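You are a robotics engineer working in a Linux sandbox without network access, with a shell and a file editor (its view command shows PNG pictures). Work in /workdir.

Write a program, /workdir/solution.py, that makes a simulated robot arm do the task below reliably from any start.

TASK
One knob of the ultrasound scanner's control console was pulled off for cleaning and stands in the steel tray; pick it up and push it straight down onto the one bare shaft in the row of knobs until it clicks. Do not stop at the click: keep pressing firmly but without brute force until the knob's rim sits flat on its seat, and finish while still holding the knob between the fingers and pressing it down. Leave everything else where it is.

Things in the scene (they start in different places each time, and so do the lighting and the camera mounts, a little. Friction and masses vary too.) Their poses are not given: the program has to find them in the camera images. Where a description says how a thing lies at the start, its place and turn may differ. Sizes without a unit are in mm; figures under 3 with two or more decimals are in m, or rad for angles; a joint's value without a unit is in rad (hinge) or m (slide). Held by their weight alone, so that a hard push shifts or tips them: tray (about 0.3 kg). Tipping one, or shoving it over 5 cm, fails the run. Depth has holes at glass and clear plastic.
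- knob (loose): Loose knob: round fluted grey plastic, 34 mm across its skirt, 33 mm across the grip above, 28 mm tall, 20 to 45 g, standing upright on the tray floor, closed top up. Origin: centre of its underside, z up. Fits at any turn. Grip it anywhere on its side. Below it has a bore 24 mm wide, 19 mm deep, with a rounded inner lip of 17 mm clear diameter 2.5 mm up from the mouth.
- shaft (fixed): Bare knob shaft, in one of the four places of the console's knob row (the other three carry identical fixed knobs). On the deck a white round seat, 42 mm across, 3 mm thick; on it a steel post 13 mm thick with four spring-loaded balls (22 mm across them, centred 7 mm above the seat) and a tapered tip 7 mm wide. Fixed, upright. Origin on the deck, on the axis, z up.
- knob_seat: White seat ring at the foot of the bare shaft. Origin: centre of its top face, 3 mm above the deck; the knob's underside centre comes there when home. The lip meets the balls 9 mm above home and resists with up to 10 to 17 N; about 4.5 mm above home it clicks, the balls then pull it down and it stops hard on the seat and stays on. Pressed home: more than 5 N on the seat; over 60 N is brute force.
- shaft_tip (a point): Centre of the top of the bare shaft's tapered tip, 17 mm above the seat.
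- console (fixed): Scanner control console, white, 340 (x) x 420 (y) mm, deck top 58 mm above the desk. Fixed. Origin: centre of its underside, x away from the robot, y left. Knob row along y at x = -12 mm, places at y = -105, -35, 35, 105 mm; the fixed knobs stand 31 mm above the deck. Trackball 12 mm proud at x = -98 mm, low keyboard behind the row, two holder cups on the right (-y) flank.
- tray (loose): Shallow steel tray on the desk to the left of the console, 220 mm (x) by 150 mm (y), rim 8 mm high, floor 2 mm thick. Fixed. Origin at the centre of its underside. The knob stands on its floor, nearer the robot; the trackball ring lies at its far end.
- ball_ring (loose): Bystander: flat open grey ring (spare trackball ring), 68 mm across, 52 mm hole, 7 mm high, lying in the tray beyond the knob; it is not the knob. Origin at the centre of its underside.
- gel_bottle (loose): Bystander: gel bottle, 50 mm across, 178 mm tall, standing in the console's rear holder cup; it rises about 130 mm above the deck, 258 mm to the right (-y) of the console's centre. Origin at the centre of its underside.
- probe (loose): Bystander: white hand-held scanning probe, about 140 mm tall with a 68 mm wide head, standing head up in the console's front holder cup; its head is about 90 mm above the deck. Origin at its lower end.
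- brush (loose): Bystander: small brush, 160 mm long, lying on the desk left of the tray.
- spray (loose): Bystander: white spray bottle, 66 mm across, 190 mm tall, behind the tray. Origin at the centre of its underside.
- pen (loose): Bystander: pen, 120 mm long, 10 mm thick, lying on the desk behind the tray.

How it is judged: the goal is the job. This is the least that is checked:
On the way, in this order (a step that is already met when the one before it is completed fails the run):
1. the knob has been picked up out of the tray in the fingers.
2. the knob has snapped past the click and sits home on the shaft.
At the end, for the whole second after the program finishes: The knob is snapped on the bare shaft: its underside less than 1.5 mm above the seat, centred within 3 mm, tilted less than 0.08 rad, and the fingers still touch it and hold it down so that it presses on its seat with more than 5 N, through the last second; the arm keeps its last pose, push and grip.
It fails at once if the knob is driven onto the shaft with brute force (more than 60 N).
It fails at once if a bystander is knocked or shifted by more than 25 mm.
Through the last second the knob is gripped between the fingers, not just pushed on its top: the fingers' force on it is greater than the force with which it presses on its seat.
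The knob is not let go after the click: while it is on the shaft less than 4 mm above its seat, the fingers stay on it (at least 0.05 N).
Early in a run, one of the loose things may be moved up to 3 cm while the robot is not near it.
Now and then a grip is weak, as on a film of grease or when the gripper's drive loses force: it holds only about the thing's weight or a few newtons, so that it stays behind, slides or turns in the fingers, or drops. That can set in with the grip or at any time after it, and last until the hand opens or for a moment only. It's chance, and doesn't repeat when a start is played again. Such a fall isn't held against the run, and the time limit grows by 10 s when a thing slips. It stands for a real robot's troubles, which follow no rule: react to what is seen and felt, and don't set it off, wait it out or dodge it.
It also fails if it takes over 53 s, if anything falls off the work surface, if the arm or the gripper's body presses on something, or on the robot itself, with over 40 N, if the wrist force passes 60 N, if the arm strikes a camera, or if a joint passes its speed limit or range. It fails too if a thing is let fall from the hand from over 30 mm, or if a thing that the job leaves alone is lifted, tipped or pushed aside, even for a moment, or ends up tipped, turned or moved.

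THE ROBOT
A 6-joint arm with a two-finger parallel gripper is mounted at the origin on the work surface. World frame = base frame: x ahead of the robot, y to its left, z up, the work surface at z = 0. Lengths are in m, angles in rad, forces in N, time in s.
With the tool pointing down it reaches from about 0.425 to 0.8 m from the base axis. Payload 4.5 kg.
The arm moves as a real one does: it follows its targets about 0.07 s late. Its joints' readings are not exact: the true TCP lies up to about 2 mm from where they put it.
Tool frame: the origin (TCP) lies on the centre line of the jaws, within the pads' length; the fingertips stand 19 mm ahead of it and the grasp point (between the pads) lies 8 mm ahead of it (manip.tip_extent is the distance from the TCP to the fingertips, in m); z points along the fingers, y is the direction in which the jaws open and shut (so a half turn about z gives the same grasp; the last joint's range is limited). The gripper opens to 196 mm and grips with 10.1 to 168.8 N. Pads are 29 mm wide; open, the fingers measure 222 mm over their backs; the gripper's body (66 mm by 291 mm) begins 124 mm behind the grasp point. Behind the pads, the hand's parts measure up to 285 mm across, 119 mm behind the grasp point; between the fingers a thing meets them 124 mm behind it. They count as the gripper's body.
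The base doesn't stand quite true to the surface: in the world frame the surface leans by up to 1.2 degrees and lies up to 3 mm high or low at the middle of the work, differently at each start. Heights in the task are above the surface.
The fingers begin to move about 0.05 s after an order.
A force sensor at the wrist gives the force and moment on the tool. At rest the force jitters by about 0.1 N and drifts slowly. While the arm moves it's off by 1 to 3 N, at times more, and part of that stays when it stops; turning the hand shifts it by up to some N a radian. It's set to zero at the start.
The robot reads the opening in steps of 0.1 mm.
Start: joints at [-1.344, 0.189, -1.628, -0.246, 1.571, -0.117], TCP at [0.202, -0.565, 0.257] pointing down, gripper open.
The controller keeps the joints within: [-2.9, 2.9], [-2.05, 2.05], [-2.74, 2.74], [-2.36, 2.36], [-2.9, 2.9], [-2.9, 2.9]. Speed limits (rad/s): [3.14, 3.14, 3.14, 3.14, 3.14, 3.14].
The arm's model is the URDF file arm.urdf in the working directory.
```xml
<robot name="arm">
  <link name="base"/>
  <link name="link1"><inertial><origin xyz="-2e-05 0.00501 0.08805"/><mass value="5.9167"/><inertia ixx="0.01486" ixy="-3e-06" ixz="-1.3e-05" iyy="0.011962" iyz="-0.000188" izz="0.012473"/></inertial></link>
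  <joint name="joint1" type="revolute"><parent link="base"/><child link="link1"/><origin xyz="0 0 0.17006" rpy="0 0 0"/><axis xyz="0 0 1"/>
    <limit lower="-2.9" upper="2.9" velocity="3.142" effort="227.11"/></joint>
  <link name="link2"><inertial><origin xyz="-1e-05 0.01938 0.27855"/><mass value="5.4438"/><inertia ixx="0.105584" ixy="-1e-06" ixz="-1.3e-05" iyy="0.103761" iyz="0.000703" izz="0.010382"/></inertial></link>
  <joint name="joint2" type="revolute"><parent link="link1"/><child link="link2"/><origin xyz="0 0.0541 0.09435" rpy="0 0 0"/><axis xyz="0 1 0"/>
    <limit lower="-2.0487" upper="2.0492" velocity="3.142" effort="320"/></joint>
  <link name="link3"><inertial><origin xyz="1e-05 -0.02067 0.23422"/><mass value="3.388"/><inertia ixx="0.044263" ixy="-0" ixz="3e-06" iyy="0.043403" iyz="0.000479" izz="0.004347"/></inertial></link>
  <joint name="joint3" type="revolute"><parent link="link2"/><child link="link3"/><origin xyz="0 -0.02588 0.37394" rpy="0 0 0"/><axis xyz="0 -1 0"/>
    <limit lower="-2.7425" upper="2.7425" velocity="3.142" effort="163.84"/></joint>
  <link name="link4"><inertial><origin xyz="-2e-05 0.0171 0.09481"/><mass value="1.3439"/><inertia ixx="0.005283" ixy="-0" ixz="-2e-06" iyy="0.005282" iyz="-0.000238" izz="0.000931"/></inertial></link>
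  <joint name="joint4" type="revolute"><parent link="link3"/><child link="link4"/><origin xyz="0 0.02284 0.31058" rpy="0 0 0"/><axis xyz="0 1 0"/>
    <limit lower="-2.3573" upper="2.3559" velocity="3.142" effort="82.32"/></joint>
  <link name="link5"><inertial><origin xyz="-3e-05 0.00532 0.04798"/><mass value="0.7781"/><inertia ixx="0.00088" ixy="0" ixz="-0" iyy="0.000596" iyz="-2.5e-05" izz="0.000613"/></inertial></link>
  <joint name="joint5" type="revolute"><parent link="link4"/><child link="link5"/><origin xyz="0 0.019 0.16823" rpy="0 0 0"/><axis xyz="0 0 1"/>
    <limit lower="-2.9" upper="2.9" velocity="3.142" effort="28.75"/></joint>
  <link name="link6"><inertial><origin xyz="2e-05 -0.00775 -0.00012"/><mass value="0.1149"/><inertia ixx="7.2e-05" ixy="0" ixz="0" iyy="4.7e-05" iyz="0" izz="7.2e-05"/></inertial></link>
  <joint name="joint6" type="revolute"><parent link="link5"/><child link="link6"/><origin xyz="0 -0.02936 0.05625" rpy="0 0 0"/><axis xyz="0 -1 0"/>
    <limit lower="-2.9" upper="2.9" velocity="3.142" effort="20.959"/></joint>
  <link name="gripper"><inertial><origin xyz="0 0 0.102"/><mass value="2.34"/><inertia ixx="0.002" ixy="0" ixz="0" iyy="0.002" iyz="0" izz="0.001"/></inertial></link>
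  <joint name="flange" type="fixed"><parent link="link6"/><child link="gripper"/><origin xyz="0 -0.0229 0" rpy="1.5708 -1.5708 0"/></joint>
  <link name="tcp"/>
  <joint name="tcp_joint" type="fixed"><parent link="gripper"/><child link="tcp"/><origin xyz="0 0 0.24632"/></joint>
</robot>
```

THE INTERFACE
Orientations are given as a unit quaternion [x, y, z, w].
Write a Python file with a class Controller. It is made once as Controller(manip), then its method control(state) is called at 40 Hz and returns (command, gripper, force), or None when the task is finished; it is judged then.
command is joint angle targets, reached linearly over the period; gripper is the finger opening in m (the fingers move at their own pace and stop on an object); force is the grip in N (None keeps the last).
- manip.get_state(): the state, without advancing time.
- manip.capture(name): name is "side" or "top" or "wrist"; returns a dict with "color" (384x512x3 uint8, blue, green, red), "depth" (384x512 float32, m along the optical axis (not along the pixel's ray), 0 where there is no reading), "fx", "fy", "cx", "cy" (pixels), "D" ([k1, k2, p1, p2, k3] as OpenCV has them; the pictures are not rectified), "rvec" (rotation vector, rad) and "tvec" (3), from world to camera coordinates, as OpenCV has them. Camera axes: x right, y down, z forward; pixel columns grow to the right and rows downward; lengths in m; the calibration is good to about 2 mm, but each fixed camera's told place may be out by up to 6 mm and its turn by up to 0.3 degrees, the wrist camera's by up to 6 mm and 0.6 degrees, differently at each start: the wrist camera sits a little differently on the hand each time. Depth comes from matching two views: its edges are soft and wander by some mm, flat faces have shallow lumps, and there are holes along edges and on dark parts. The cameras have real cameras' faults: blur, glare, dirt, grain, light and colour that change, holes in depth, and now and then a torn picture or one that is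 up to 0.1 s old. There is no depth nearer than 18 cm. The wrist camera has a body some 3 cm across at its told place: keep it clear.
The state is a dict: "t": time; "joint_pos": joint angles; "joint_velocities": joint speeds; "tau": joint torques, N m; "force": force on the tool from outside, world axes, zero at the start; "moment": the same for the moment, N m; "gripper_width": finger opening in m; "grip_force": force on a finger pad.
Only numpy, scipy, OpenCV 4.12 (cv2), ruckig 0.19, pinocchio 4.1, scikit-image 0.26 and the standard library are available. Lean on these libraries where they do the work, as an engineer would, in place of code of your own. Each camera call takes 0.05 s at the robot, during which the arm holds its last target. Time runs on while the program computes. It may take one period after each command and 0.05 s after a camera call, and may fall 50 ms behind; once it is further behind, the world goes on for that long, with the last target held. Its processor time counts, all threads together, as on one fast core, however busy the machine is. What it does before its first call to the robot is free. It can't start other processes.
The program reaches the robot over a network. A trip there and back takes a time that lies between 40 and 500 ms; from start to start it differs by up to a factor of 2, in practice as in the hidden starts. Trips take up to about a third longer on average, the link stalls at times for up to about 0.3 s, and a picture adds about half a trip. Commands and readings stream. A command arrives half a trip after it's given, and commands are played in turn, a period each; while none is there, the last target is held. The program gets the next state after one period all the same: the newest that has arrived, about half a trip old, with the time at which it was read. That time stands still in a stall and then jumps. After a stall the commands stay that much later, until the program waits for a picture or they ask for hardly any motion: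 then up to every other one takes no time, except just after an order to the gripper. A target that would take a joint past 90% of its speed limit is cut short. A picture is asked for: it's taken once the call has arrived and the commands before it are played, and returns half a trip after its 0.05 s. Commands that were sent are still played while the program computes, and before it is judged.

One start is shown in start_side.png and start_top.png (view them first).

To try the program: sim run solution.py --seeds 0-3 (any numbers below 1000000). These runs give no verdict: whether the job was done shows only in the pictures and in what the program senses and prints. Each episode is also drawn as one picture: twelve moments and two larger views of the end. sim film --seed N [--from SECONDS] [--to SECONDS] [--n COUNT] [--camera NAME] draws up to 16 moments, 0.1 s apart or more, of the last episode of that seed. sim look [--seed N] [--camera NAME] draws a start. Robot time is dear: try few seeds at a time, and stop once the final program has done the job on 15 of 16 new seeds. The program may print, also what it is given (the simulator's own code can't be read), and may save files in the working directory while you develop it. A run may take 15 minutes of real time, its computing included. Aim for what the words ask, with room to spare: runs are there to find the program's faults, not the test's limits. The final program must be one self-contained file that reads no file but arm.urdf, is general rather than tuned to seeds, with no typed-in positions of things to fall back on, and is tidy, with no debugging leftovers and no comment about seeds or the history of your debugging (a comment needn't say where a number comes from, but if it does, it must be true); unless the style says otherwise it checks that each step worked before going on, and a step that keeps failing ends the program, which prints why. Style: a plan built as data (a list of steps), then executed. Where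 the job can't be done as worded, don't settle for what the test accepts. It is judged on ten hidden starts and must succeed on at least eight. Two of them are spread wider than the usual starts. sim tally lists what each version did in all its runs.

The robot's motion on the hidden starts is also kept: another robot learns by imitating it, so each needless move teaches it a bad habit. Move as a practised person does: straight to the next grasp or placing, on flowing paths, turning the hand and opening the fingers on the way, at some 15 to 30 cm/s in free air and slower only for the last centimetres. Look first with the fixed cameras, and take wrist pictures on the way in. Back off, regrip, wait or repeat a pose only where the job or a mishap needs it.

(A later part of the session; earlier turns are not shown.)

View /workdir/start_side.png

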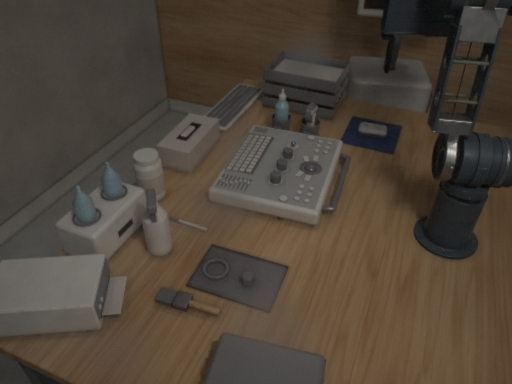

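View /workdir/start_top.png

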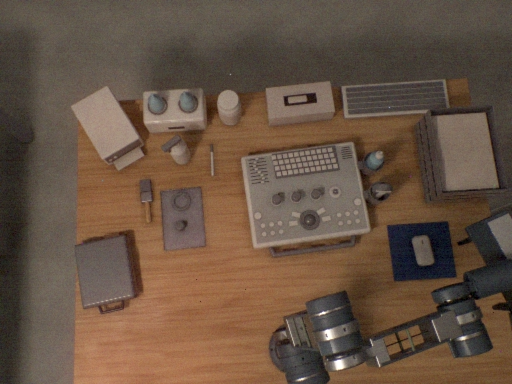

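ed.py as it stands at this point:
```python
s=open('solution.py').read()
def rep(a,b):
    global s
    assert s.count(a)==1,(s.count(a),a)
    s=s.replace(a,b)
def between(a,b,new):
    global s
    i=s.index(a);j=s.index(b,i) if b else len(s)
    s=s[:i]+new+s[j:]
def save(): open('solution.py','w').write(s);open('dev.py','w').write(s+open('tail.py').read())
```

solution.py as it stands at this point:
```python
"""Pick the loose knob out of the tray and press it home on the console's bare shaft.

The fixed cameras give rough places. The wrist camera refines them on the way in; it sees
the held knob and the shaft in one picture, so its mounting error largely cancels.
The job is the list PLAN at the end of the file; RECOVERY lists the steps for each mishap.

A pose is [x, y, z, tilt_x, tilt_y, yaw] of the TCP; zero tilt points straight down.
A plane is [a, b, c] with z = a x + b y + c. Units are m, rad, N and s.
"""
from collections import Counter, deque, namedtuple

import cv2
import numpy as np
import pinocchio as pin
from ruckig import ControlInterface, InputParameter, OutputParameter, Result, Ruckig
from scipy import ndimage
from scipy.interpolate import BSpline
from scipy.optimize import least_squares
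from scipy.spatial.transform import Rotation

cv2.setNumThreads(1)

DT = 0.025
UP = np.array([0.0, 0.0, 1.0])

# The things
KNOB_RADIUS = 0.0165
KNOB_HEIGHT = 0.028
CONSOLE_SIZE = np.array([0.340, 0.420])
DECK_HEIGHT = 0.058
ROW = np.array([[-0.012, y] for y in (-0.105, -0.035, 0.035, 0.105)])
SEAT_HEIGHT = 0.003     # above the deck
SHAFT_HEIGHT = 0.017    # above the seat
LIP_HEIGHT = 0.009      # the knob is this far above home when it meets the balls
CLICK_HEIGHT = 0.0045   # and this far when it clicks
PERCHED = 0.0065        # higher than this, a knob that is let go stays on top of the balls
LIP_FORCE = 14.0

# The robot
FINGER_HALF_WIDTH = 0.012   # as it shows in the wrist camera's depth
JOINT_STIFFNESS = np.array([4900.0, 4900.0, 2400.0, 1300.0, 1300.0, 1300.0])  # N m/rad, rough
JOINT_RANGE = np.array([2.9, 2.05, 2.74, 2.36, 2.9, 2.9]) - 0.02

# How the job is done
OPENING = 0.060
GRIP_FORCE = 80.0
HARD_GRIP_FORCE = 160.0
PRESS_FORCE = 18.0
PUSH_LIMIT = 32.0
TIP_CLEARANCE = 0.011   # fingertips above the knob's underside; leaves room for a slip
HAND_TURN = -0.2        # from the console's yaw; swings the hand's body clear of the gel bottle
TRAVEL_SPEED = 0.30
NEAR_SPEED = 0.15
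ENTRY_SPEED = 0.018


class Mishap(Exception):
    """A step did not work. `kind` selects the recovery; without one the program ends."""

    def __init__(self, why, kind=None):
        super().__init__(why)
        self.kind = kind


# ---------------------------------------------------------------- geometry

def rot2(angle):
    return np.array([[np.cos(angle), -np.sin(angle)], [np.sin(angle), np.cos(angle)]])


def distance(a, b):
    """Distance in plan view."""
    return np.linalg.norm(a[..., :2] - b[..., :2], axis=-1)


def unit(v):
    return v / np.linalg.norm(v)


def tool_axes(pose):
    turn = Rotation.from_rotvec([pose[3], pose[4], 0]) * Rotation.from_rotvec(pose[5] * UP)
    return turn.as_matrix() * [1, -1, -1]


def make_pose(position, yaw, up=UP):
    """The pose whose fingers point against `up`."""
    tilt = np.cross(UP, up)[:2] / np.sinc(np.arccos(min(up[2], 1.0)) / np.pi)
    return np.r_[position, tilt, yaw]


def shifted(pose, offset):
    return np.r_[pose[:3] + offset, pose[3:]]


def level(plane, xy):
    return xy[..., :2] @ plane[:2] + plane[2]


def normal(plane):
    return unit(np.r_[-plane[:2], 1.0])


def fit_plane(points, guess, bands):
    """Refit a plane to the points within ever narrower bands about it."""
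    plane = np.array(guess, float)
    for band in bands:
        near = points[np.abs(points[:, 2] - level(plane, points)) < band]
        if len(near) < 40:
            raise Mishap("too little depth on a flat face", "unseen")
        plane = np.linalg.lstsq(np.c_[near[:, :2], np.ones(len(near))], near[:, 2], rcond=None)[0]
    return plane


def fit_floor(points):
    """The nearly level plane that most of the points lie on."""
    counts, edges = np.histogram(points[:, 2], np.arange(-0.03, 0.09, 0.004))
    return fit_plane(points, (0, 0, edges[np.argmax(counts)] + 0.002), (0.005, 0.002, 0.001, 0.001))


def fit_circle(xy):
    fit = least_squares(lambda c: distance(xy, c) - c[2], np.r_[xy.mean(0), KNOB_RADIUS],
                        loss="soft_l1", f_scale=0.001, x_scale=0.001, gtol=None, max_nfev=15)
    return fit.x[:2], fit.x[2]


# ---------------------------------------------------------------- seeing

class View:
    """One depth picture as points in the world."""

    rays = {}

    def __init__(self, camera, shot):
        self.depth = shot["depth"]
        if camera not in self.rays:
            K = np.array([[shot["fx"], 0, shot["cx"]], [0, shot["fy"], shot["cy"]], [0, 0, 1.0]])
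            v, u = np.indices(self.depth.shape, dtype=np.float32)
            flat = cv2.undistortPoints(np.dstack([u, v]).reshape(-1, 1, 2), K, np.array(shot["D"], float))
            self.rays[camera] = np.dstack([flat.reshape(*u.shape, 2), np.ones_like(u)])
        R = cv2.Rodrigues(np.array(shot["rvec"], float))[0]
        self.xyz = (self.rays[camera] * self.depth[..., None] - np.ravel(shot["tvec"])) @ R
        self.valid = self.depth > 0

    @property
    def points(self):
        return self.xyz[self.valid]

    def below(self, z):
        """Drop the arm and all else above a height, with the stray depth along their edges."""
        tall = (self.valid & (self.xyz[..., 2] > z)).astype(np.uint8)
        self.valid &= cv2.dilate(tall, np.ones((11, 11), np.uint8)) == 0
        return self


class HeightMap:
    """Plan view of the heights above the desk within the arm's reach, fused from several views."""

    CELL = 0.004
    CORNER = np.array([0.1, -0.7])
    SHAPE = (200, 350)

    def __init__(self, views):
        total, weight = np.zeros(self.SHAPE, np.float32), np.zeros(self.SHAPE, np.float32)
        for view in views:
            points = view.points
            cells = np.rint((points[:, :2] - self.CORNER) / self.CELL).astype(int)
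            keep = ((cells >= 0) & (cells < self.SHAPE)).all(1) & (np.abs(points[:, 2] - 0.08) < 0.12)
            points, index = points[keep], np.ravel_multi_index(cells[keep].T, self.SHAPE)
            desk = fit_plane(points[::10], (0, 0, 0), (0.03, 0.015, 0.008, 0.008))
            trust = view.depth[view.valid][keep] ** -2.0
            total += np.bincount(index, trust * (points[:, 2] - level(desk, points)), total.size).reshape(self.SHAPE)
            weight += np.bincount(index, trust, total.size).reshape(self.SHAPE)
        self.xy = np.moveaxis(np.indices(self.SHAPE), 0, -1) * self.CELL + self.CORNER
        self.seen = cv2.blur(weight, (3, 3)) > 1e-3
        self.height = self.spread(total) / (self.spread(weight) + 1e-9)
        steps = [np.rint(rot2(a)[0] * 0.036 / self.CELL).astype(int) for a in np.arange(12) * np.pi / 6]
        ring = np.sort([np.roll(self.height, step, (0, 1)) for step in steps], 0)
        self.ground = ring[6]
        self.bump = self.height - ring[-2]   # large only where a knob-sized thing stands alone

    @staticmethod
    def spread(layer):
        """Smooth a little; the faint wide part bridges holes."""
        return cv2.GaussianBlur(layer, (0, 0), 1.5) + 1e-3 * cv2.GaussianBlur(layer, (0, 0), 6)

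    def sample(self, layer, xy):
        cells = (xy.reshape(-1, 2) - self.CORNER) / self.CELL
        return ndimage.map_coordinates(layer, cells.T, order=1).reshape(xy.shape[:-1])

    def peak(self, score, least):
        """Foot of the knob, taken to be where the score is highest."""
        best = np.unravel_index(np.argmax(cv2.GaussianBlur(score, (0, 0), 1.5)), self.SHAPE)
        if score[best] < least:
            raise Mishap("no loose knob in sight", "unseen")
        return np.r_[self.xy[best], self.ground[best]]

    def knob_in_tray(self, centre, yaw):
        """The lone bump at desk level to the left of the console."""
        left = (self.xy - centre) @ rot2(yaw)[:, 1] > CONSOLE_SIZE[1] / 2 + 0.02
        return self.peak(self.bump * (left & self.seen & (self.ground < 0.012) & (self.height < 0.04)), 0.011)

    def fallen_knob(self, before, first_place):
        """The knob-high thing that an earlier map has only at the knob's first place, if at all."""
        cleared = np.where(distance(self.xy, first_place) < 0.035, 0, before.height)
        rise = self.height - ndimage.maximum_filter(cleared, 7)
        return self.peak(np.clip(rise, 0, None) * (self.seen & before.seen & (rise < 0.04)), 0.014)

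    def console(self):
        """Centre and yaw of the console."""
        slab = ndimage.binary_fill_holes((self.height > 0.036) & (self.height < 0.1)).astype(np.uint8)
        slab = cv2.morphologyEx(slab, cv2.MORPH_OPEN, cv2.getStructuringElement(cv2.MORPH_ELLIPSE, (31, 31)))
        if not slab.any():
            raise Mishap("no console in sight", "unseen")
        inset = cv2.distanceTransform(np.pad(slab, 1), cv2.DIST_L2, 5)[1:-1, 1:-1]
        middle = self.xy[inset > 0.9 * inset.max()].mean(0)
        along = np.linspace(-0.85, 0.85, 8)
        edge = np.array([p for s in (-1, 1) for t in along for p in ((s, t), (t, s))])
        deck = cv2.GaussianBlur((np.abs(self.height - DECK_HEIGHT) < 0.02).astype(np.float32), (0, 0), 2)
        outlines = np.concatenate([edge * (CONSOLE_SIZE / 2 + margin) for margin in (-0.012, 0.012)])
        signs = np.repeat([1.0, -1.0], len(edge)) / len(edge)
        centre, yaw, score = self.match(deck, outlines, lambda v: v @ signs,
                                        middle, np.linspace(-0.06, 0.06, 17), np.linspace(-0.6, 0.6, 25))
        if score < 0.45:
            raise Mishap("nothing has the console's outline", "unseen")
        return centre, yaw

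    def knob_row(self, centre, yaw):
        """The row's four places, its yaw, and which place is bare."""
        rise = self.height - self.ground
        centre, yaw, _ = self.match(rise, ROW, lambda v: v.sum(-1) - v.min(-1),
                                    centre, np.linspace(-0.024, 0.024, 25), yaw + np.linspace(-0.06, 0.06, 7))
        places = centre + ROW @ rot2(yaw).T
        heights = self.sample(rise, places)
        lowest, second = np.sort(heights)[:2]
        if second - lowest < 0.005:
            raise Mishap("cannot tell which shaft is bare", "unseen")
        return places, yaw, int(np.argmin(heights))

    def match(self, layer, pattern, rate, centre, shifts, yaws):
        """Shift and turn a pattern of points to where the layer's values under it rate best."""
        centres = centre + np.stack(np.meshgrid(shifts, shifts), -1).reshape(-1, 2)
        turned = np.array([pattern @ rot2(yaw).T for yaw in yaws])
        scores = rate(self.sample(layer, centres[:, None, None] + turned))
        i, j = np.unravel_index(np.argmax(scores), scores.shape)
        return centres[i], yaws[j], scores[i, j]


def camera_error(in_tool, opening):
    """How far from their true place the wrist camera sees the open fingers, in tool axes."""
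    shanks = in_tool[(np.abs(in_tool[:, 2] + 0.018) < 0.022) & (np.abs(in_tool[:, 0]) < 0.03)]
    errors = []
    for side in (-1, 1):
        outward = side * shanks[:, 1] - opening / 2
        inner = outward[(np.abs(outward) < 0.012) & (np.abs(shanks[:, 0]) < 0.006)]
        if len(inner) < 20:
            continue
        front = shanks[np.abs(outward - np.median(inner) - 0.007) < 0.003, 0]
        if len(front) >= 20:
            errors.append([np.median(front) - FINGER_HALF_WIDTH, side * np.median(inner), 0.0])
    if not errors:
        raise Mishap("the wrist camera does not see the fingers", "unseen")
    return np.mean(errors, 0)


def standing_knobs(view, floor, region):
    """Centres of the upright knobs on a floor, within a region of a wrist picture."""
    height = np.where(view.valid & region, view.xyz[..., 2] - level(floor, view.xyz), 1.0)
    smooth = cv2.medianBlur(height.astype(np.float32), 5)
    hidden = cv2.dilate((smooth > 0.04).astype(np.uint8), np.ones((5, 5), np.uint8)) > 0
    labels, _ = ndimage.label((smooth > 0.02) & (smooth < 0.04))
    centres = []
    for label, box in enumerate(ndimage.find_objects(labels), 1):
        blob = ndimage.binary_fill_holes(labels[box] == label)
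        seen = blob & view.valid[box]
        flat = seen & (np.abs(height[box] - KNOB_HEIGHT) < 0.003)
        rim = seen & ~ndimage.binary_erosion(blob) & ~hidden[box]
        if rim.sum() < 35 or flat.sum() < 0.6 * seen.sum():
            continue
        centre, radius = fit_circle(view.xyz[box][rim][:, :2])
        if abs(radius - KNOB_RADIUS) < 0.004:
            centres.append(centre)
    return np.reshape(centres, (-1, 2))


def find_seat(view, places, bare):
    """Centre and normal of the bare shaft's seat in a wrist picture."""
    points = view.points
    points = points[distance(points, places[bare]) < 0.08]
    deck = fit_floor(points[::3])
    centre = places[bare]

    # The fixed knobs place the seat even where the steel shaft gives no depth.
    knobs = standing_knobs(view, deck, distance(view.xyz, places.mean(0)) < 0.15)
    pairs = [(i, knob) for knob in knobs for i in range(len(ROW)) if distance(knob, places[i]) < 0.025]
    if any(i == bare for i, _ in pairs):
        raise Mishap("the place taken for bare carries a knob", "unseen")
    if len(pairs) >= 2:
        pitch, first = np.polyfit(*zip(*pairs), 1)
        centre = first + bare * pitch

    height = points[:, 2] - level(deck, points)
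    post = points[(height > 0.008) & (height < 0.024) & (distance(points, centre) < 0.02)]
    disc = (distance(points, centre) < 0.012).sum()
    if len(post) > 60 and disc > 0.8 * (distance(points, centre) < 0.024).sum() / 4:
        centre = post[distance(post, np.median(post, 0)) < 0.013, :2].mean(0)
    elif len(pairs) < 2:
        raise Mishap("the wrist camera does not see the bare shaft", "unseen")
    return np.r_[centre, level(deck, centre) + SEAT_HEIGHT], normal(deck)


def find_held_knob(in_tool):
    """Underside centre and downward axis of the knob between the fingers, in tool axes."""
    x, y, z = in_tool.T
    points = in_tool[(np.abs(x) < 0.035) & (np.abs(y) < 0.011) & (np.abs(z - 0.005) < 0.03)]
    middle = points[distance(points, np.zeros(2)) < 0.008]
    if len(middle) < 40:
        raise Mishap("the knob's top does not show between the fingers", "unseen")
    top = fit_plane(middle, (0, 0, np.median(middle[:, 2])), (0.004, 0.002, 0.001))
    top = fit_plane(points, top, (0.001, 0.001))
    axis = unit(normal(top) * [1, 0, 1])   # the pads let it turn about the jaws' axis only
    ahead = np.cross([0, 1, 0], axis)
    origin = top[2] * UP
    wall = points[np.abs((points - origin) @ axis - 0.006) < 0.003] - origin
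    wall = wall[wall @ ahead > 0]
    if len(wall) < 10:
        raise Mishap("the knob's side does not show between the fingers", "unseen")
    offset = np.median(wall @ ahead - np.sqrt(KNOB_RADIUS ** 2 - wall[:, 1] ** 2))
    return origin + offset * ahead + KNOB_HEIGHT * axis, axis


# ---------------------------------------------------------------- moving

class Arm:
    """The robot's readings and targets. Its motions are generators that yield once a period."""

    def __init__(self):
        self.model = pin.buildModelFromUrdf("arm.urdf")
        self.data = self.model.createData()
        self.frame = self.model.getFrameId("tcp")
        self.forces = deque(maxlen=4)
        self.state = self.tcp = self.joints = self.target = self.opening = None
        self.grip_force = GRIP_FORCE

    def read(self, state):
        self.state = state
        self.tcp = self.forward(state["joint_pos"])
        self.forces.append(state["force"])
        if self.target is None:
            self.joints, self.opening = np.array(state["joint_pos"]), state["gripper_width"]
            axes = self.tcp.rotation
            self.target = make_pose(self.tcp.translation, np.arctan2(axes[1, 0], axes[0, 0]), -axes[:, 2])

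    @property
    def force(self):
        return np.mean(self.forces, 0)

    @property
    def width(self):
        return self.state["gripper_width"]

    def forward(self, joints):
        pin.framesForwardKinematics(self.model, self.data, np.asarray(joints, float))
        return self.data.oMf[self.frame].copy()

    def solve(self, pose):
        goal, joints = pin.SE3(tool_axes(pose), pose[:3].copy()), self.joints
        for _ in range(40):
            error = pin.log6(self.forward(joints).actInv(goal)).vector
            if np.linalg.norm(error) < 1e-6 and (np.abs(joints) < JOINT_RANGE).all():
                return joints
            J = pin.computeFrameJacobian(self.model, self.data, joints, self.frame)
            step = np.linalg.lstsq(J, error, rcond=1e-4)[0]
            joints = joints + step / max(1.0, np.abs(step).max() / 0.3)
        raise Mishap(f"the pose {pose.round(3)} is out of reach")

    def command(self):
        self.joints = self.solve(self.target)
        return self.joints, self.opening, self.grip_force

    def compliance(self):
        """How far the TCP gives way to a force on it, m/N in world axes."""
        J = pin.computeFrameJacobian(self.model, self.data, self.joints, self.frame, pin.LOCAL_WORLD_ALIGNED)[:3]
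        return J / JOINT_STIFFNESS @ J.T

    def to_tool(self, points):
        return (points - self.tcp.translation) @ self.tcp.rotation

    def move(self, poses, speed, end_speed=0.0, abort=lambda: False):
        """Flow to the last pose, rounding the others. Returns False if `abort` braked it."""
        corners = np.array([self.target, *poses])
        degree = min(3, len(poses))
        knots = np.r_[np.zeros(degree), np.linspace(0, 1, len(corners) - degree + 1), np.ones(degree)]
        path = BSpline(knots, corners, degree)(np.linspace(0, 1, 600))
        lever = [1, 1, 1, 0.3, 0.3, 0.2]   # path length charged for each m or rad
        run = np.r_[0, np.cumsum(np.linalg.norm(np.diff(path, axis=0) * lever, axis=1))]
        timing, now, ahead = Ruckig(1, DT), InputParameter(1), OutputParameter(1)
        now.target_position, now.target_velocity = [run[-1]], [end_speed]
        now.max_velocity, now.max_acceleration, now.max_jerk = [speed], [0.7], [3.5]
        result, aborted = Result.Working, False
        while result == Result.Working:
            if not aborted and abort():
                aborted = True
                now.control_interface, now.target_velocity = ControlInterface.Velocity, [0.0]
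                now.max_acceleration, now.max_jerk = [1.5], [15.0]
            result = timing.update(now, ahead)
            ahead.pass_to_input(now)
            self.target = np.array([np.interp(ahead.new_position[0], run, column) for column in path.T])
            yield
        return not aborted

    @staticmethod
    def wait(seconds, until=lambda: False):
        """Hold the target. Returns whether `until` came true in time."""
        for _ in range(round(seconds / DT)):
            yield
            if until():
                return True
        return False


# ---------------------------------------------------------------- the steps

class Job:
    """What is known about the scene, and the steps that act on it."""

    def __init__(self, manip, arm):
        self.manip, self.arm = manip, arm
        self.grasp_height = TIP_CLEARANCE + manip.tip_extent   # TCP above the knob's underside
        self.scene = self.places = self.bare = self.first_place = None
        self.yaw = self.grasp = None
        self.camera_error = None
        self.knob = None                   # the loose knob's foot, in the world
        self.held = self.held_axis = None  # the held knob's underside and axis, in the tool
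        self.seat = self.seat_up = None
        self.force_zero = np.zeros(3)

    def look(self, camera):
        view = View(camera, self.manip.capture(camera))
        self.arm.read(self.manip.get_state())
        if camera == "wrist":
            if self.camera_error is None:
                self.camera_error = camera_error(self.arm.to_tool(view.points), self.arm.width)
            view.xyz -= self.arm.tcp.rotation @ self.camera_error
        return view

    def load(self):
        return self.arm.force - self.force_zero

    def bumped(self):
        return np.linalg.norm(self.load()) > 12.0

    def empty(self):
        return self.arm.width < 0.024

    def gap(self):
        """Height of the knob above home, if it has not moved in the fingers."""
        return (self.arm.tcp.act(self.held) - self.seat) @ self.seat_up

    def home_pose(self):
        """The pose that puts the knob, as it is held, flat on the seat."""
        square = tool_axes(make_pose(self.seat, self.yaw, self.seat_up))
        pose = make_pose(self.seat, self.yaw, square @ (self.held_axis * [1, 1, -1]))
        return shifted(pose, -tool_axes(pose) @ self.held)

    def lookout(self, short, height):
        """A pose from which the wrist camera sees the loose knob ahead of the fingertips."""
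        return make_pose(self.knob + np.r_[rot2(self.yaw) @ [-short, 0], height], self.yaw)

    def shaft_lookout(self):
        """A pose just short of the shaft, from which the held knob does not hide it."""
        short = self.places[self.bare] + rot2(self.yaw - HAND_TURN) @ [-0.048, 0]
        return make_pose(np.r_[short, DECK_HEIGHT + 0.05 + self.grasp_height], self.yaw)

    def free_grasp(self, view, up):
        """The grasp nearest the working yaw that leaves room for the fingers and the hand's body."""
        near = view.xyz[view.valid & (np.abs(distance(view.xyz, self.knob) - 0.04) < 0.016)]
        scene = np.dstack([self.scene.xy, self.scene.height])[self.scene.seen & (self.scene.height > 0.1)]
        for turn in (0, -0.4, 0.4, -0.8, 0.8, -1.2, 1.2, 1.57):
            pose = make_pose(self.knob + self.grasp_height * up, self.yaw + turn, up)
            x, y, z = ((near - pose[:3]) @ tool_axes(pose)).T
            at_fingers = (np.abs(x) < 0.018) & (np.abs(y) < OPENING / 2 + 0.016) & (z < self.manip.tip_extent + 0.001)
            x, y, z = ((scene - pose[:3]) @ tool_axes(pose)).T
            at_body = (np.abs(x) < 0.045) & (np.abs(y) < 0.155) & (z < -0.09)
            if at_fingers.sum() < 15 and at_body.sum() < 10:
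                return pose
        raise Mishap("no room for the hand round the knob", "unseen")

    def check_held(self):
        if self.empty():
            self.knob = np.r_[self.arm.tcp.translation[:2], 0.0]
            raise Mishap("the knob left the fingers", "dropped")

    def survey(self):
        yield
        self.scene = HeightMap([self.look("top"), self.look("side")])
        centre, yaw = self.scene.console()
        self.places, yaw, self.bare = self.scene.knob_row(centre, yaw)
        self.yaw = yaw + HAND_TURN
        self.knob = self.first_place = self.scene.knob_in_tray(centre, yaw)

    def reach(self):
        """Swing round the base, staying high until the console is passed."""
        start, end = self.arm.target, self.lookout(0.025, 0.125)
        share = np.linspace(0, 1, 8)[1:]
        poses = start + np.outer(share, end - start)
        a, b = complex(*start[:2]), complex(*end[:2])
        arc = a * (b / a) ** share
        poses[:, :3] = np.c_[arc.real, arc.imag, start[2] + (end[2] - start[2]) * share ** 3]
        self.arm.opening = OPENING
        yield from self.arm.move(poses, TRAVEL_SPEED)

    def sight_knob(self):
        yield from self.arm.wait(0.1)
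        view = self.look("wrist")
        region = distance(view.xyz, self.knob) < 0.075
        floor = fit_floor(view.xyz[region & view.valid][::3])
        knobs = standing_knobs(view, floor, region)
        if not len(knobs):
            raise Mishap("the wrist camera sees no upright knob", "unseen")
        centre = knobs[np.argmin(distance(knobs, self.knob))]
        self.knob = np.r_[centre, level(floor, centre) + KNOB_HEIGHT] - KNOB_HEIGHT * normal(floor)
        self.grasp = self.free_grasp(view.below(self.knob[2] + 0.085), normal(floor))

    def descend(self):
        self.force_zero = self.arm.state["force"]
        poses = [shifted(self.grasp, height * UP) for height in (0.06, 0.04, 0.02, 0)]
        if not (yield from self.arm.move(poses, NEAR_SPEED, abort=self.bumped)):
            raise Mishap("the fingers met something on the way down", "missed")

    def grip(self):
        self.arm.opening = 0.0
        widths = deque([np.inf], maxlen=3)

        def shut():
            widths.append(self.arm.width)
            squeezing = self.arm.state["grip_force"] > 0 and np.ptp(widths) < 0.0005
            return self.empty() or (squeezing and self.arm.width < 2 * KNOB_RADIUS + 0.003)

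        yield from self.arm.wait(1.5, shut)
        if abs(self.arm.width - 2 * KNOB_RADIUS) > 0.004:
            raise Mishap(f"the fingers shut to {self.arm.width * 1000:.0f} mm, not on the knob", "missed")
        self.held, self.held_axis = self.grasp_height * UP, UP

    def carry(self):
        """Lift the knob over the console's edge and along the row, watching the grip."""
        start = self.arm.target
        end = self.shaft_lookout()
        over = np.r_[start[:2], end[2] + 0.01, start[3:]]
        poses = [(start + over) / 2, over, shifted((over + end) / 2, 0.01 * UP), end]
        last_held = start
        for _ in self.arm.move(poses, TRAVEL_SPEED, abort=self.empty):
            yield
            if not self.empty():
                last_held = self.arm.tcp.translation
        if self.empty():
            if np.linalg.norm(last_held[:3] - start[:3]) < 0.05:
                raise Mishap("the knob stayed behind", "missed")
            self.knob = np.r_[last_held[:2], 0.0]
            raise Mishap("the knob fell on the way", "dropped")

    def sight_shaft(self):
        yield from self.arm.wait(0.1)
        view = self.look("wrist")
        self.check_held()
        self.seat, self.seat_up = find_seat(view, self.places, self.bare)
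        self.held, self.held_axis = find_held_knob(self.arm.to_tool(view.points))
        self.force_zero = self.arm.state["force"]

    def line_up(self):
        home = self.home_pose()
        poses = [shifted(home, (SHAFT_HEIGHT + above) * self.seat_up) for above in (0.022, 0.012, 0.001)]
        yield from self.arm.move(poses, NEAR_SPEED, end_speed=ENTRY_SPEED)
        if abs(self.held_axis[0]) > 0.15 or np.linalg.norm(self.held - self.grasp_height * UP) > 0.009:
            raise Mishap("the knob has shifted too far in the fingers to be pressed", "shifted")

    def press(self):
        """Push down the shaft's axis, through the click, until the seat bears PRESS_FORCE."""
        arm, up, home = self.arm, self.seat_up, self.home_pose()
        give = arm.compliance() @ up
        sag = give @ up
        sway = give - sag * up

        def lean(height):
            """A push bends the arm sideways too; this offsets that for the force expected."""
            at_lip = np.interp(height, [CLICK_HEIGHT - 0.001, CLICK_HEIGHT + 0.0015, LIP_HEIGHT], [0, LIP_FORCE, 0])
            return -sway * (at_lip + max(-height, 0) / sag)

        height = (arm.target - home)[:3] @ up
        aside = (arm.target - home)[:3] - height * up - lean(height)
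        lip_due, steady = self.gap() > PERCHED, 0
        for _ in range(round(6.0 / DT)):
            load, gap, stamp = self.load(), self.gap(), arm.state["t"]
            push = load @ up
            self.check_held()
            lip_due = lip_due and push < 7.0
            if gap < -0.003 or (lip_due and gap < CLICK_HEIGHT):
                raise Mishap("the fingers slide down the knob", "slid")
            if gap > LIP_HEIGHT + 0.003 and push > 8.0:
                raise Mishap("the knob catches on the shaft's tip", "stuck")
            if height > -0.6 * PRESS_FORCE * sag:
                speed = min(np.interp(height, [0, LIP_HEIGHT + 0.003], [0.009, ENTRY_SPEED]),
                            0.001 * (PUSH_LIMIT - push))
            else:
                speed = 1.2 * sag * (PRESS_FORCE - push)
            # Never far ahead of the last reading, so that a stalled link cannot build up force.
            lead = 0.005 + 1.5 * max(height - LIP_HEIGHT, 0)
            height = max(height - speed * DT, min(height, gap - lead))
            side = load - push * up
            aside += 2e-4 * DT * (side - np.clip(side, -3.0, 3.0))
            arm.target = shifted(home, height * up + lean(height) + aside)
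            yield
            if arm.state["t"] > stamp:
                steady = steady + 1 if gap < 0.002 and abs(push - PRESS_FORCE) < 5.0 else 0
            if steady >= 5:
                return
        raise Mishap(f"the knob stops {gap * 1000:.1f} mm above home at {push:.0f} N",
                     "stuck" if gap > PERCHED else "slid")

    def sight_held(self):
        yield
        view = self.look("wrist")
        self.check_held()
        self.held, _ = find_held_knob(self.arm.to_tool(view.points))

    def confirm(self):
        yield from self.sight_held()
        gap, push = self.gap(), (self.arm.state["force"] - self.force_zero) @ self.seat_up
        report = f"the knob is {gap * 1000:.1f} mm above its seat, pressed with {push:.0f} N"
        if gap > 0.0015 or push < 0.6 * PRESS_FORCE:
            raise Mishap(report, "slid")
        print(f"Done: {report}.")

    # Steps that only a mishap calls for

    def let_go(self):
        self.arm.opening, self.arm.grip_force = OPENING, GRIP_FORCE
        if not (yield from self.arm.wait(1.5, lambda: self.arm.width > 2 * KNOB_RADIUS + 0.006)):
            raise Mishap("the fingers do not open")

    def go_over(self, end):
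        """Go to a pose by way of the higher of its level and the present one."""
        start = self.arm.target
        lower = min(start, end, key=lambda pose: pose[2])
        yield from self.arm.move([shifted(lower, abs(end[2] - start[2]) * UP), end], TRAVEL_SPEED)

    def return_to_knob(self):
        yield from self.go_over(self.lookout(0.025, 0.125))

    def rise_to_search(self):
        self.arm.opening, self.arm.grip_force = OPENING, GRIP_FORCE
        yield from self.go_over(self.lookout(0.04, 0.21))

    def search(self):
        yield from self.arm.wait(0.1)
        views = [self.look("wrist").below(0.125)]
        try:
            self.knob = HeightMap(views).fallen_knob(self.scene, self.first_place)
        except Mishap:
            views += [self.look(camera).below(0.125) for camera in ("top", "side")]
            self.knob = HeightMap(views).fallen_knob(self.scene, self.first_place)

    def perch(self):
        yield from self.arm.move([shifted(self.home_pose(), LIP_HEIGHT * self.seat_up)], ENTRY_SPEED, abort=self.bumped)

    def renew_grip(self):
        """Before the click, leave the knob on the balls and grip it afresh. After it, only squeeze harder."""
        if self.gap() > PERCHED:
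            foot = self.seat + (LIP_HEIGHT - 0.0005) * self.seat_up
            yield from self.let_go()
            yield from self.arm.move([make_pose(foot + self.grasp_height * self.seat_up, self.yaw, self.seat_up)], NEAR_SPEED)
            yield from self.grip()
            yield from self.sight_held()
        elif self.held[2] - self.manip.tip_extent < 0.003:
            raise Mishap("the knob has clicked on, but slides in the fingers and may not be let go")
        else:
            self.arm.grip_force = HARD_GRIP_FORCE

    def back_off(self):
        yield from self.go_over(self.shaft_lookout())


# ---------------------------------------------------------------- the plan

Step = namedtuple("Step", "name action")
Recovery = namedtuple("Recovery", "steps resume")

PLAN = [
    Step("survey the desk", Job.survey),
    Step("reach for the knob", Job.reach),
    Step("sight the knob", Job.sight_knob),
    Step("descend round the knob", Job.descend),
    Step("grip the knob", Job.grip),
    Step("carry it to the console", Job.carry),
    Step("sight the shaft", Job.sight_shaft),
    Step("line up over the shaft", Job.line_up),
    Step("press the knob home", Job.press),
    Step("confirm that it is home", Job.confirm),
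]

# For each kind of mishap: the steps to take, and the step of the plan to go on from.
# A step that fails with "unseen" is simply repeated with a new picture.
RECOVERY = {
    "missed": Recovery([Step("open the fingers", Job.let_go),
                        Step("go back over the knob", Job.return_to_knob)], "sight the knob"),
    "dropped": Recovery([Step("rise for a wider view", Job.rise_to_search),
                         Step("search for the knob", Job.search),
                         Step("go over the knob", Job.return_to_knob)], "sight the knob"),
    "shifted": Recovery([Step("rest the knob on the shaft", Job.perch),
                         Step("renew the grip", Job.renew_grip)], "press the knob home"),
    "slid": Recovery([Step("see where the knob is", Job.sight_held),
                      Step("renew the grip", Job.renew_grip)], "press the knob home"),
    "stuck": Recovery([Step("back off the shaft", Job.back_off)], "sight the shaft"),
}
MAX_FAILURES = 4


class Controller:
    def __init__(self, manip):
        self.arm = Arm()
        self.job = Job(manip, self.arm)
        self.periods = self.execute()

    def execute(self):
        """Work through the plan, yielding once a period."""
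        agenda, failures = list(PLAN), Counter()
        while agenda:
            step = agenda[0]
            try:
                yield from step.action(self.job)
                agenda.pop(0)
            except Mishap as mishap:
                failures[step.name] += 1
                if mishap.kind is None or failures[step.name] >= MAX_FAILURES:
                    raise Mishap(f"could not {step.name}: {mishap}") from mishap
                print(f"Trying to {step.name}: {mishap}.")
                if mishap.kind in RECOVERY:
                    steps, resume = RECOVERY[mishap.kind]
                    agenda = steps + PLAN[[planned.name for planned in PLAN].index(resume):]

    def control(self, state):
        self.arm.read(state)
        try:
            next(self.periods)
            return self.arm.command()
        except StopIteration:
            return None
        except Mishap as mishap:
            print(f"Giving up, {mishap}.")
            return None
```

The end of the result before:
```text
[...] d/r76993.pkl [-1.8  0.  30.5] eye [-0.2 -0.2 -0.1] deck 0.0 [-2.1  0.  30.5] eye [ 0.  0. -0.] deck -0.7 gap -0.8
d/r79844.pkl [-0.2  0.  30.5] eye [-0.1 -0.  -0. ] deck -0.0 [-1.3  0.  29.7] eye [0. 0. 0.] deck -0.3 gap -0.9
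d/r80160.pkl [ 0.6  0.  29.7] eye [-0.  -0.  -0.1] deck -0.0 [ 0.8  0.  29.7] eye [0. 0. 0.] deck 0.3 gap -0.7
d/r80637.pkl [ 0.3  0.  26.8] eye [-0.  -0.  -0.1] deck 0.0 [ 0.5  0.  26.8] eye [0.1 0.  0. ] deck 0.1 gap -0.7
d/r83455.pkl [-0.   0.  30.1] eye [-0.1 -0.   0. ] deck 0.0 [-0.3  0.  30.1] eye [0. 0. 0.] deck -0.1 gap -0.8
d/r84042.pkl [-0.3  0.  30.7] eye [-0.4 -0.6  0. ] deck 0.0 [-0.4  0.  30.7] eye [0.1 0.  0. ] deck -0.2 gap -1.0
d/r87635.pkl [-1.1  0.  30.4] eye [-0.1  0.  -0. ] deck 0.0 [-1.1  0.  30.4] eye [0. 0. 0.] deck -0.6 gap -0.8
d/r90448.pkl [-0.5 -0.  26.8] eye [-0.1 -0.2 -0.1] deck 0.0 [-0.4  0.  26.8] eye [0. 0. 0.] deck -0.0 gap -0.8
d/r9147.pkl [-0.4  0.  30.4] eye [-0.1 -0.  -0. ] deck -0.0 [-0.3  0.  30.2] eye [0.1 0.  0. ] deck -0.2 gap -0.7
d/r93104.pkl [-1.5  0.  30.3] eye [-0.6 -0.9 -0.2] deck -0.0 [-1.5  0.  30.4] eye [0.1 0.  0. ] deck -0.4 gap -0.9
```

```bash
cd /workdir; cat > e2.py <<'E'
from ed import *
rep("KNOB_HEIGHT = 0.028\n","KNOB_HEIGHT = 0.0273    # to its top face, as the wrist camera's depth shows it\n")
between("    def peak(self","    def console",'''    def knob_in_tray(self, centre, yaw):
        """Foot of the lone bump at desk level to the left of the console."""
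        left = (self.xy - centre) @ rot2(yaw)[:, 1] > CONSOLE_SIZE[1] / 2 + 0.02
        open_desk = (self.ground < 0.012) & (ndimage.maximum_filter(self.height, 15) < 0.045)
        score = self.bump * (left & open_desk & self.seen & (distance(self.xy, np.zeros(2)) < 0.8))
        best = np.unravel_index(np.argmax(score), self.SHAPE)
        if score[best] < 0.010:
            raise Mishap("no loose knob in sight", "unseen")
        return np.r_[self.xy[best], self.ground[best]]

''')
rep("self.knob = self.first_place = self","self.knob = self")
rep(" = self.first_place = None"," = None")
between("def standing_knobs","def find_seat",'''def standing_knobs(view, floor, region):
    """Feet of the upright knobs on or just above a floor, within a region of a wrist picture."""
    usable = view.valid & region
    height = np.where(usable, view.xyz[..., 2] - level(floor, view.xyz), 0).astype(np.float32)
    cover = cv2.blur(usable.astype(np.float32), (3, 3))
    smooth = np.where(cover > 0.05, cv2.blur(height, (3, 3)) / np.maximum(cover, 0.05), np.inf)
    hidden = cv2.dilate((smooth > 0.045).astype(np.uint8), np.ones((5, 5), np.uint8)) > 0
    labels, _ = ndimage.label((smooth > 0.02) & (smooth < 0.045))
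    feet = []
    for label, box in enumerate(ndimage.find_objects(labels), 1):
        blob = labels[box] == label
        if (blob & usable[box]).sum() < 150:
            continue
        blob = ndimage.binary_fill_holes(blob)
        seen = blob & usable[box]
        top = np.median(height[box][seen])
        rim = seen & ~ndimage.binary_erosion(blob)
        if (rim & ~hidden[box]).sum() >= 30:
            rim &= ~hidden[box]
        if top < 0.024 or rim.sum() < 15 or np.mean(np.abs(height[box][seen] - top) < 0.0012) < 0.55:
            continue
        centre, radius = fit_circle(view.xyz[box][rim][:, :2])
        middle = height[box][seen & (distance(view.xyz[box], centre) < 0.007)]
        if abs(radius - KNOB_RADIUS) < 0.004 and (middle < top - 0.008).sum() < 10:
            feet.append(np.r_[centre, level(floor, centre) + top] - KNOB_HEIGHT * normal(floor))
    return np.reshape(feet, (-1, 3))


''')
rep("pairs = [(i, knob) for","pairs = [(i, knob[:2]) for")
rep('''    disc = (distance(points, centre) < 0.012).sum()
    if len(post) > 60 and disc > 0.8 * (distance(points, centre) < 0.024).sum() / 4:
''','''    inner, outer = ((distance(points, centre) < radius).sum() / radius ** 2 for radius in (0.012, 0.024))
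    if len(post) > 60 and inner > 0.8 * outer:   # no large hole in the shaft's depth
''')
between("        knobs = standing_knobs(view, floor, region)\n        if not","        self.grasp = self.free","        self.knob = self.loose_knob(standing_knobs(view, floor, region))\n")
rep('''    def check_held''','''    def loose_knob(self, knobs):
        """Of the knobs that are not the console's own, the one nearest where it is expected."""
        fixed = np.delete(self.places, self.bare, 0)
        knobs = knobs[distance(knobs[:, None], fixed).min(1) > 0.025]
        if not len(knobs):
            raise Mishap("the wrist camera sees no loose knob standing upright", "unseen")
        return knobs[np.argmin(distance(knobs, self.knob))]

    def check_held''')
between("        views = [self.look(\"wrist\").below","    def perch",'''        view = self.look("wrist")
        points = view.points[::10]
        points[:, 2] -= DECK_HEIGHT * (points[:, 2] > DECK_HEIGHT / 2)   # desk and deck are parallel
        desk = fit_floor(points)
        region = distance(view.xyz, self.knob) < 0.3
        self.knob = self.loose_knob(np.vstack([standing_knobs(view, desk + rise * UP, region)
                                               for rise in (0, DECK_HEIGHT)]))

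''')
rep("self.lookout(0.04, 0.21)","self.lookout(0.04, 0.21 - self.knob[2])")
rep('''    def gap(self):''','''    def weak(self):
        return self.arm.state["grip_force"] < 0.25 * GRIP_FORCE

    def gap(self):''')
rep("> 12.0","> 15.0")
between("        widths = deque","        self.held, self.held_axis = self.grasp_height",'''
        def on_knob():
            return abs(self.arm.width - 2 * KNOB_RADIUS) < 0.003

        yield from self.arm.wait(1.5, lambda: self.empty() or on_knob())
        yield from self.arm.wait(0.5, lambda: not self.weak() and self.arm.width < 2 * KNOB_RADIUS)
        if not on_knob():
            raise Mishap(f"the fingers shut to {self.arm.width * 1000:.0f} mm, not on the knob", "missed")
        if self.weak():
            raise Mishap("the grip is weak", "weak")
''')
rep("[CLICK_HEIGHT - 0.001, CLICK_HEIGHT + 0.0015, LIP_HEIGHT]","[CLICK_HEIGHT / 2, CLICK_HEIGHT + 0.001, LIP_HEIGHT]")
rep('''            if gap < -0.003 or''','''            if self.weak() and height < LIP_HEIGHT:
                raise Mishap("the grip has gone weak", "slid")
            if gap < -0.0025 or''')
rep("np.interp(height, [0, LIP_HEIGHT + 0.003], [0.009, ENTRY_SPEED])","np.interp(height, [PERCHED, LIP_HEIGHT + 0.004], [0.010, ENTRY_SPEED])")
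rep("gap < 0.002 and abs","gap < 0.0025 and abs")
rep('''        self.held, _ = find_held_knob(self.arm.to_tool(view.points))
''','''        points = view.points
        self.held, _ = find_held_knob(self.arm.to_tool(points))
        deck = fit_floor(points[(distance(points, self.seat) < 0.08) & (points[:, 2] < self.seat[2] + 0.005)][::3])
        self.seat[2] = level(deck, self.seat) + SEAT_HEIGHT
''')
rep("if gap > 0.0015 or push < 0.6 * PRESS_FORCE:","if gap > 0.001 or push < 0.6 * PRESS_FORCE or self.weak():")
between("    def renew_grip","    def back_off",'''    def squeeze_harder(self):
        """After the click the knob may not be let go, so this is all that can be done for a slip."""
        if self.gap() > PERCHED:
            raise Mishap("the knob has not clicked and needs a fresh grip", "perched")
        self.arm.grip_force = HARD_GRIP_FORCE
        if self.held[2] - self.manip.tip_extent < 0.003:
            raise Mishap("the knob has clicked on, but the fingers have slid down to its rim")
        if not (yield from self.arm.wait(0.6, lambda: not self.weak())):
            raise Mishap("the knob has clicked on, but the grip is too weak to press it", "again")

    def reset_on_knob(self):
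        foot = self.seat + LIP_HEIGHT * self.seat_up
        grasp = make_pose(foot + self.grasp_height * self.seat_up, self.yaw, self.seat_up)
        yield from self.arm.move([grasp], NEAR_SPEED)

''')
rep('''        self.arm.opening, self.arm.grip_force = OPENING, GRIP_FORCE
        if not''','''        self.arm.opening, self.arm.grip_force = 2 * KNOB_RADIUS + 0.014, GRIP_FORCE
        if not''')
rep('''    def return_to_knob(self):
''','''    def return_to_knob(self):
        self.arm.opening = OPENING
''')
between("Step = namedtuple","PLAN = [",'''Step = namedtuple("Step", "name action fallback", defaults=[None])
Recovery = namedtuple("Recovery", "steps resume", defaults=[None])

''')
rep('Step("sight the knob", Job.sight_knob)','Step("sight the knob", Job.sight_knob, fallback="lost")')
between("# For each kind of mishap","MAX_FAILURES = 4",'''# For each kind of mishap: the steps to take, and the step of the plan to go on from (by default
# the one that failed). A step that fails a second time uses its fallback, if it has one.
OPEN = Step("open the fingers", Job.let_go)
REGRIP_ON_SHAFT = [OPEN,
                   Step("set the fingers round the knob", Job.reset_on_knob),
                   Step("grip the knob afresh", Job.grip),
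                   Step("see how the knob is held", Job.sight_held)]
RECOVERY = {
    "again": Recovery([]),
    "weak": Recovery([OPEN]),
    "missed": Recovery([OPEN, Step("go back over the knob", Job.return_to_knob)], "sight the knob"),
    "lost": Recovery([Step("rise for a wider view", Job.rise_to_search),
                      Step("search for the knob", Job.search),
                      Step("go over the knob", Job.return_to_knob)], "sight the knob"),
    "shifted": Recovery([Step("rest the knob on the shaft", Job.perch), *REGRIP_ON_SHAFT], "press the knob home"),
    "perched": Recovery(REGRIP_ON_SHAFT, "press the knob home"),
    "slid": Recovery([Step("see where the knob is", Job.sight_held),
                      Step("restore the grip", Job.squeeze_harder)], "press the knob home"),
    "stuck": Recovery([Step("back off the shaft", Job.back_off)], "sight the shaft"),
}
''')
between("                if mishap.kind in RECOVERY","    def control",'''                escalate = step.fallback and failures[step.name] > 1
                steps, resume = RECOVERY[step.fallback if escalate else mishap.kind]
                if resume:
                    agenda = PLAN[[planned.name for planned in PLAN].index(resume):]
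                agenda = steps + agenda

''')
import ed
ed.s=ed.s.replace('"unseen"','"again"').replace('"dropped"','"lost"')
save()
E
python3 e2.py
cat > a7.py <<'E'
from solution import *
import pickle,glob
np.set_printoptions(precision=1,suppress=True,linewidth=200)
A=Arm()
for f in sorted(glob.glob('d/r*.pkl')):
    d=pickle.load(open(f,'rb'));J=d['job'];P=d['pics']
    o=[f]
    for vs in ([0,1],[0],[1]):
      try:
        hm=HeightMap([View(*P[i][:2]) for i in vs]);c,y=hm.console();pl,y2,b=hm.knob_row(c,y);k=hm.knob_in_tray(c,y2)
        if len(vs)==2:
            k0=k;b0=b;h=np.sort(hm.sample(hm.height-hm.ground,pl));s1=hm.sample(hm.bump,k[None,:2])[0]
            left=(hm.xy-c)@rot2(y)[:,1]>.23
            s2=(hm.bump*(left&(hm.ground<.012)&(ndimage.maximum_filter(hm.height,15)<.045)&hm.seen&(distance(hm.xy,k)>.03)&(distance(hm.xy,np.zeros(2))<.8))).max()
            o+=['yaw %.2f'%y2,'row',h[:2]*1e3,'knob %.0f/%.0f'%(s1*1e3,s2*1e3),(k[:2]-c)@rot2(y2)*1e3]
        else: o+=[int(b==b0 and distance(k,k0)<.02)]
      except Mishap as e: o+=[str(e)]
    n,c,st=P[2];A.read(st);v=View(n,c);T=A.to_tool(v.points);e=camera_error(T,A.width);v.xyz-=A.tcp.rotation@e
    sh=T[(abs(T[:,2]+.018)<.022)&(abs(T[:,0])<.006)];o+=['fing',(abs(sh[:,1]-.03)<.012).sum(),(abs(sh[:,1]+.03)<.012).sum()]
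    r=distance(v.xyz,k0)<.075;fl=fit_floor(v.xyz[r&v.valid][::3]);ks=standing_knobs(v,fl,r)
    p=v.points;h=p[:,2]-level(fl,p);h=h[(distance(p,ks[0])<.02)&(h>.02)&(h<.045)]
    o+=[len(ks),(ks[0]-k0)*1e3,'flat %.2f top %.1f'%(np.mean(abs(h-np.median(h))<.0012),np.median(h)*1e3),'valid %.3f'%v.valid[:200].mean()]
    print(*o)
E
python3 a7.py
```

```text
d/r11343.pkl yaw 0.03 row [ 7. 22.] knob 21/7 [-75.5 453.6] 1 1 fing 263 75 1 [-3.5  6.9 -1.6] flat 0.70 top 27.4 valid 0.996
d/r13329.pkl yaw -0.11 row [ 8.9 22.3] knob 23/9 [-199.2  379.2] 1 1 fing 239 89 1 [-0.8  1.9  5.8] flat 0.67 top 27.5 valid 0.996
d/r20441.pkl yaw -0.07 row [ 6.2 17.5] knob 23/11 [-113.1  443.1] 0 cannot tell which shaft is bare fing 264 84 1 [-11.2  10.6   4.4] flat 0.69 top 27.5 valid 0.996
d/r21393.pkl yaw -0.11 row [ 4.9 21.3] knob 21/8 [-151.5  404. ] 1 1 fing 250 66 1 [-3.1  8.1  5.6] flat 0.71 top 27.5 valid 0.996
d/r23742.pkl yaw 0.06 row [ 4.3 19.3] knob 19/9 [-101.3  483.3] 1 1 fing 154 31 1 [-3.6 11.7  5.7] flat 0.69 top 27.3 valid 0.996
d/r36606.pkl yaw -0.10 row [ 6.4 20.6] knob 23/9 [-138.6  393.6] 1 1 fing 226 63 1 [-4.6 -1.4  1.7] flat 0.67 top 27.7 valid 0.995
d/r3691.pkl yaw 0.15 row [ 4.9 23.5] knob 21/10 [-46.2 435.2] 1 1 fing 275 80 1 [-5.4  2.7  0.7] flat 0.67 top 27.3 valid 0.996
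d/r38716.pkl yaw -0.15 row [ 5.9 15.5] knob 20/10 [-148.8  378.4] 1 1 fing 319 97 1 [-8.5  8.6 -6.2] flat 0.69 top 27.7 valid 0.995
d/r42788.pkl yaw 0.02 row [ 7.1 20.4] knob 22/9 [-105.3  433.6] 1 1 fing 224 65 1 [-2.9 10.1  1.9] flat 0.70 top 27.6 valid 0.996
d/r43970.pkl yaw -0.09 row [ 4.3 20.4] knob 23/6 [-159.   440.5] 1 1 fing 326 89 1 [-11.3  -2.3   2.3] flat 0.66 top 27.6 valid 0.996
d/r43978.pkl yaw -0.07 row [ 4.6 19.8] knob 25/7 [-129.2  418. ] 1 1 fing 267 73 1 [-3.4  0.   1.8] flat 0.74 top 27.8 valid 0.996
d/r50457.pkl yaw -0.05 row [ 4.  22.2] knob 21/8 [-161.5  453. ] 1 1 fing 275 115 1 [1.8 0.9 3.9] flat 0.72 top 27.6 valid 0.996
d/r5489.pkl yaw -0.03 row [ 1.8 17.9] knob 22/10 [-162.5  472.1] 1 1 fing 190 48 1 [2.  2.6 8.3] flat 0.71 top 27.6 valid 0.995
d/r57809.pkl yaw 0.12 row [ 4.5 19.2] knob 20/9 [-32.6 449.1] 1 1 fing 284 66 1 [-11.7  10.4  -2.9] flat 0.70 top 27.5 valid 0.996
d/r59047.pkl yaw -0.03 row [ 5.6 25.4] knob 23/7 [-132.1  448.3] 1 1 fing 203 44 1 [0.5 8.6 2.3] flat 0.69 top 27.4 valid 0.996
d/r61181.pkl yaw -0.12 row [ 3.9 21. ] knob 21/10 [-231.7  410.8] 1 1 fing 253 96 1 [-5.9 -4.9  3.7] flat 0.74 top 27.6 valid 0.996
d/r69902.pkl yaw 0.10 row [ 7.5 16.4] knob 26/10 [-100.3  392.4] 1 1 fing 185 60 1 [-3.6  6.4  2.7] flat 0.71 top 27.6 valid 0.995
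d/r76993.pkl yaw 0.06 row [ 4.1 15.8] knob 20/9 [-102.  432.] 1 1 fing 249 63 1 [-3.6  4.7 -5.9] flat 0.69 top 27.6 valid 0.996
d/r78838.pkl yaw -0.13 row [ 4.5 15.7] knob 16/8 [-167.8  384.8] 0 1 fing 191 53 1 [-4.2  2.9  4.6] flat 0.70 top 27.8 valid 0.996
d/r79844.pkl yaw 0.00 row [ 4.5 15.2] knob 22/10 [-84.9 441.6] 1 1 fing 64 25 1 [-4.2 11.9  1.9] flat 0.70 top 27.5 valid 0.995
d/r80160.pkl yaw -0.09 row [ 6.2 23.1] knob 25/8 [-167.2  399.5] 1 1 fing 182 38 1 [-6.4  6.1  4.4] flat 0.71 top 27.7 valid 0.996
d/r80637.pkl yaw 0.12 row [ 3.5 17.7] knob 16/10 [-72.8 387.7] 0 1 fing 261 103 1 [ 2.1 11.8  1.7] flat 0.69 top 27.6 valid 0.995
d/r83455.pkl yaw -0.09 row [ 4.3 18.6] knob 22/12 [-172.   377.9] 1 1 fing 196 72 1 [-4.6  7.5 -0.9] flat 0.70 top 27.5 valid 0.995
Traceback (most recent call last):
  File "/workdir/a7.py", line 20, in <module>
    r=distance(v.xyz,k0)<.075;fl=fit_floor(v.xyz[r&v.valid][::3]);ks=standing_knobs(v,fl,r)
                                 ~~~~~~~~~^^^^^^^^^^^^^^^^^^^^^^^
  File "/workdir/solution.py", line 117, in fit_floor
    return fit_plane(points, (0, 0, edges[np.argmax(counts)] + 0.002), (0.005, 0.002, 0.001, 0.001))
  File "/workdir/solution.py", line 109, in fit_plane
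    raise Mishap("too little depth on a flat face", "again")
solution.Mishap: too little depth on a flat face
```

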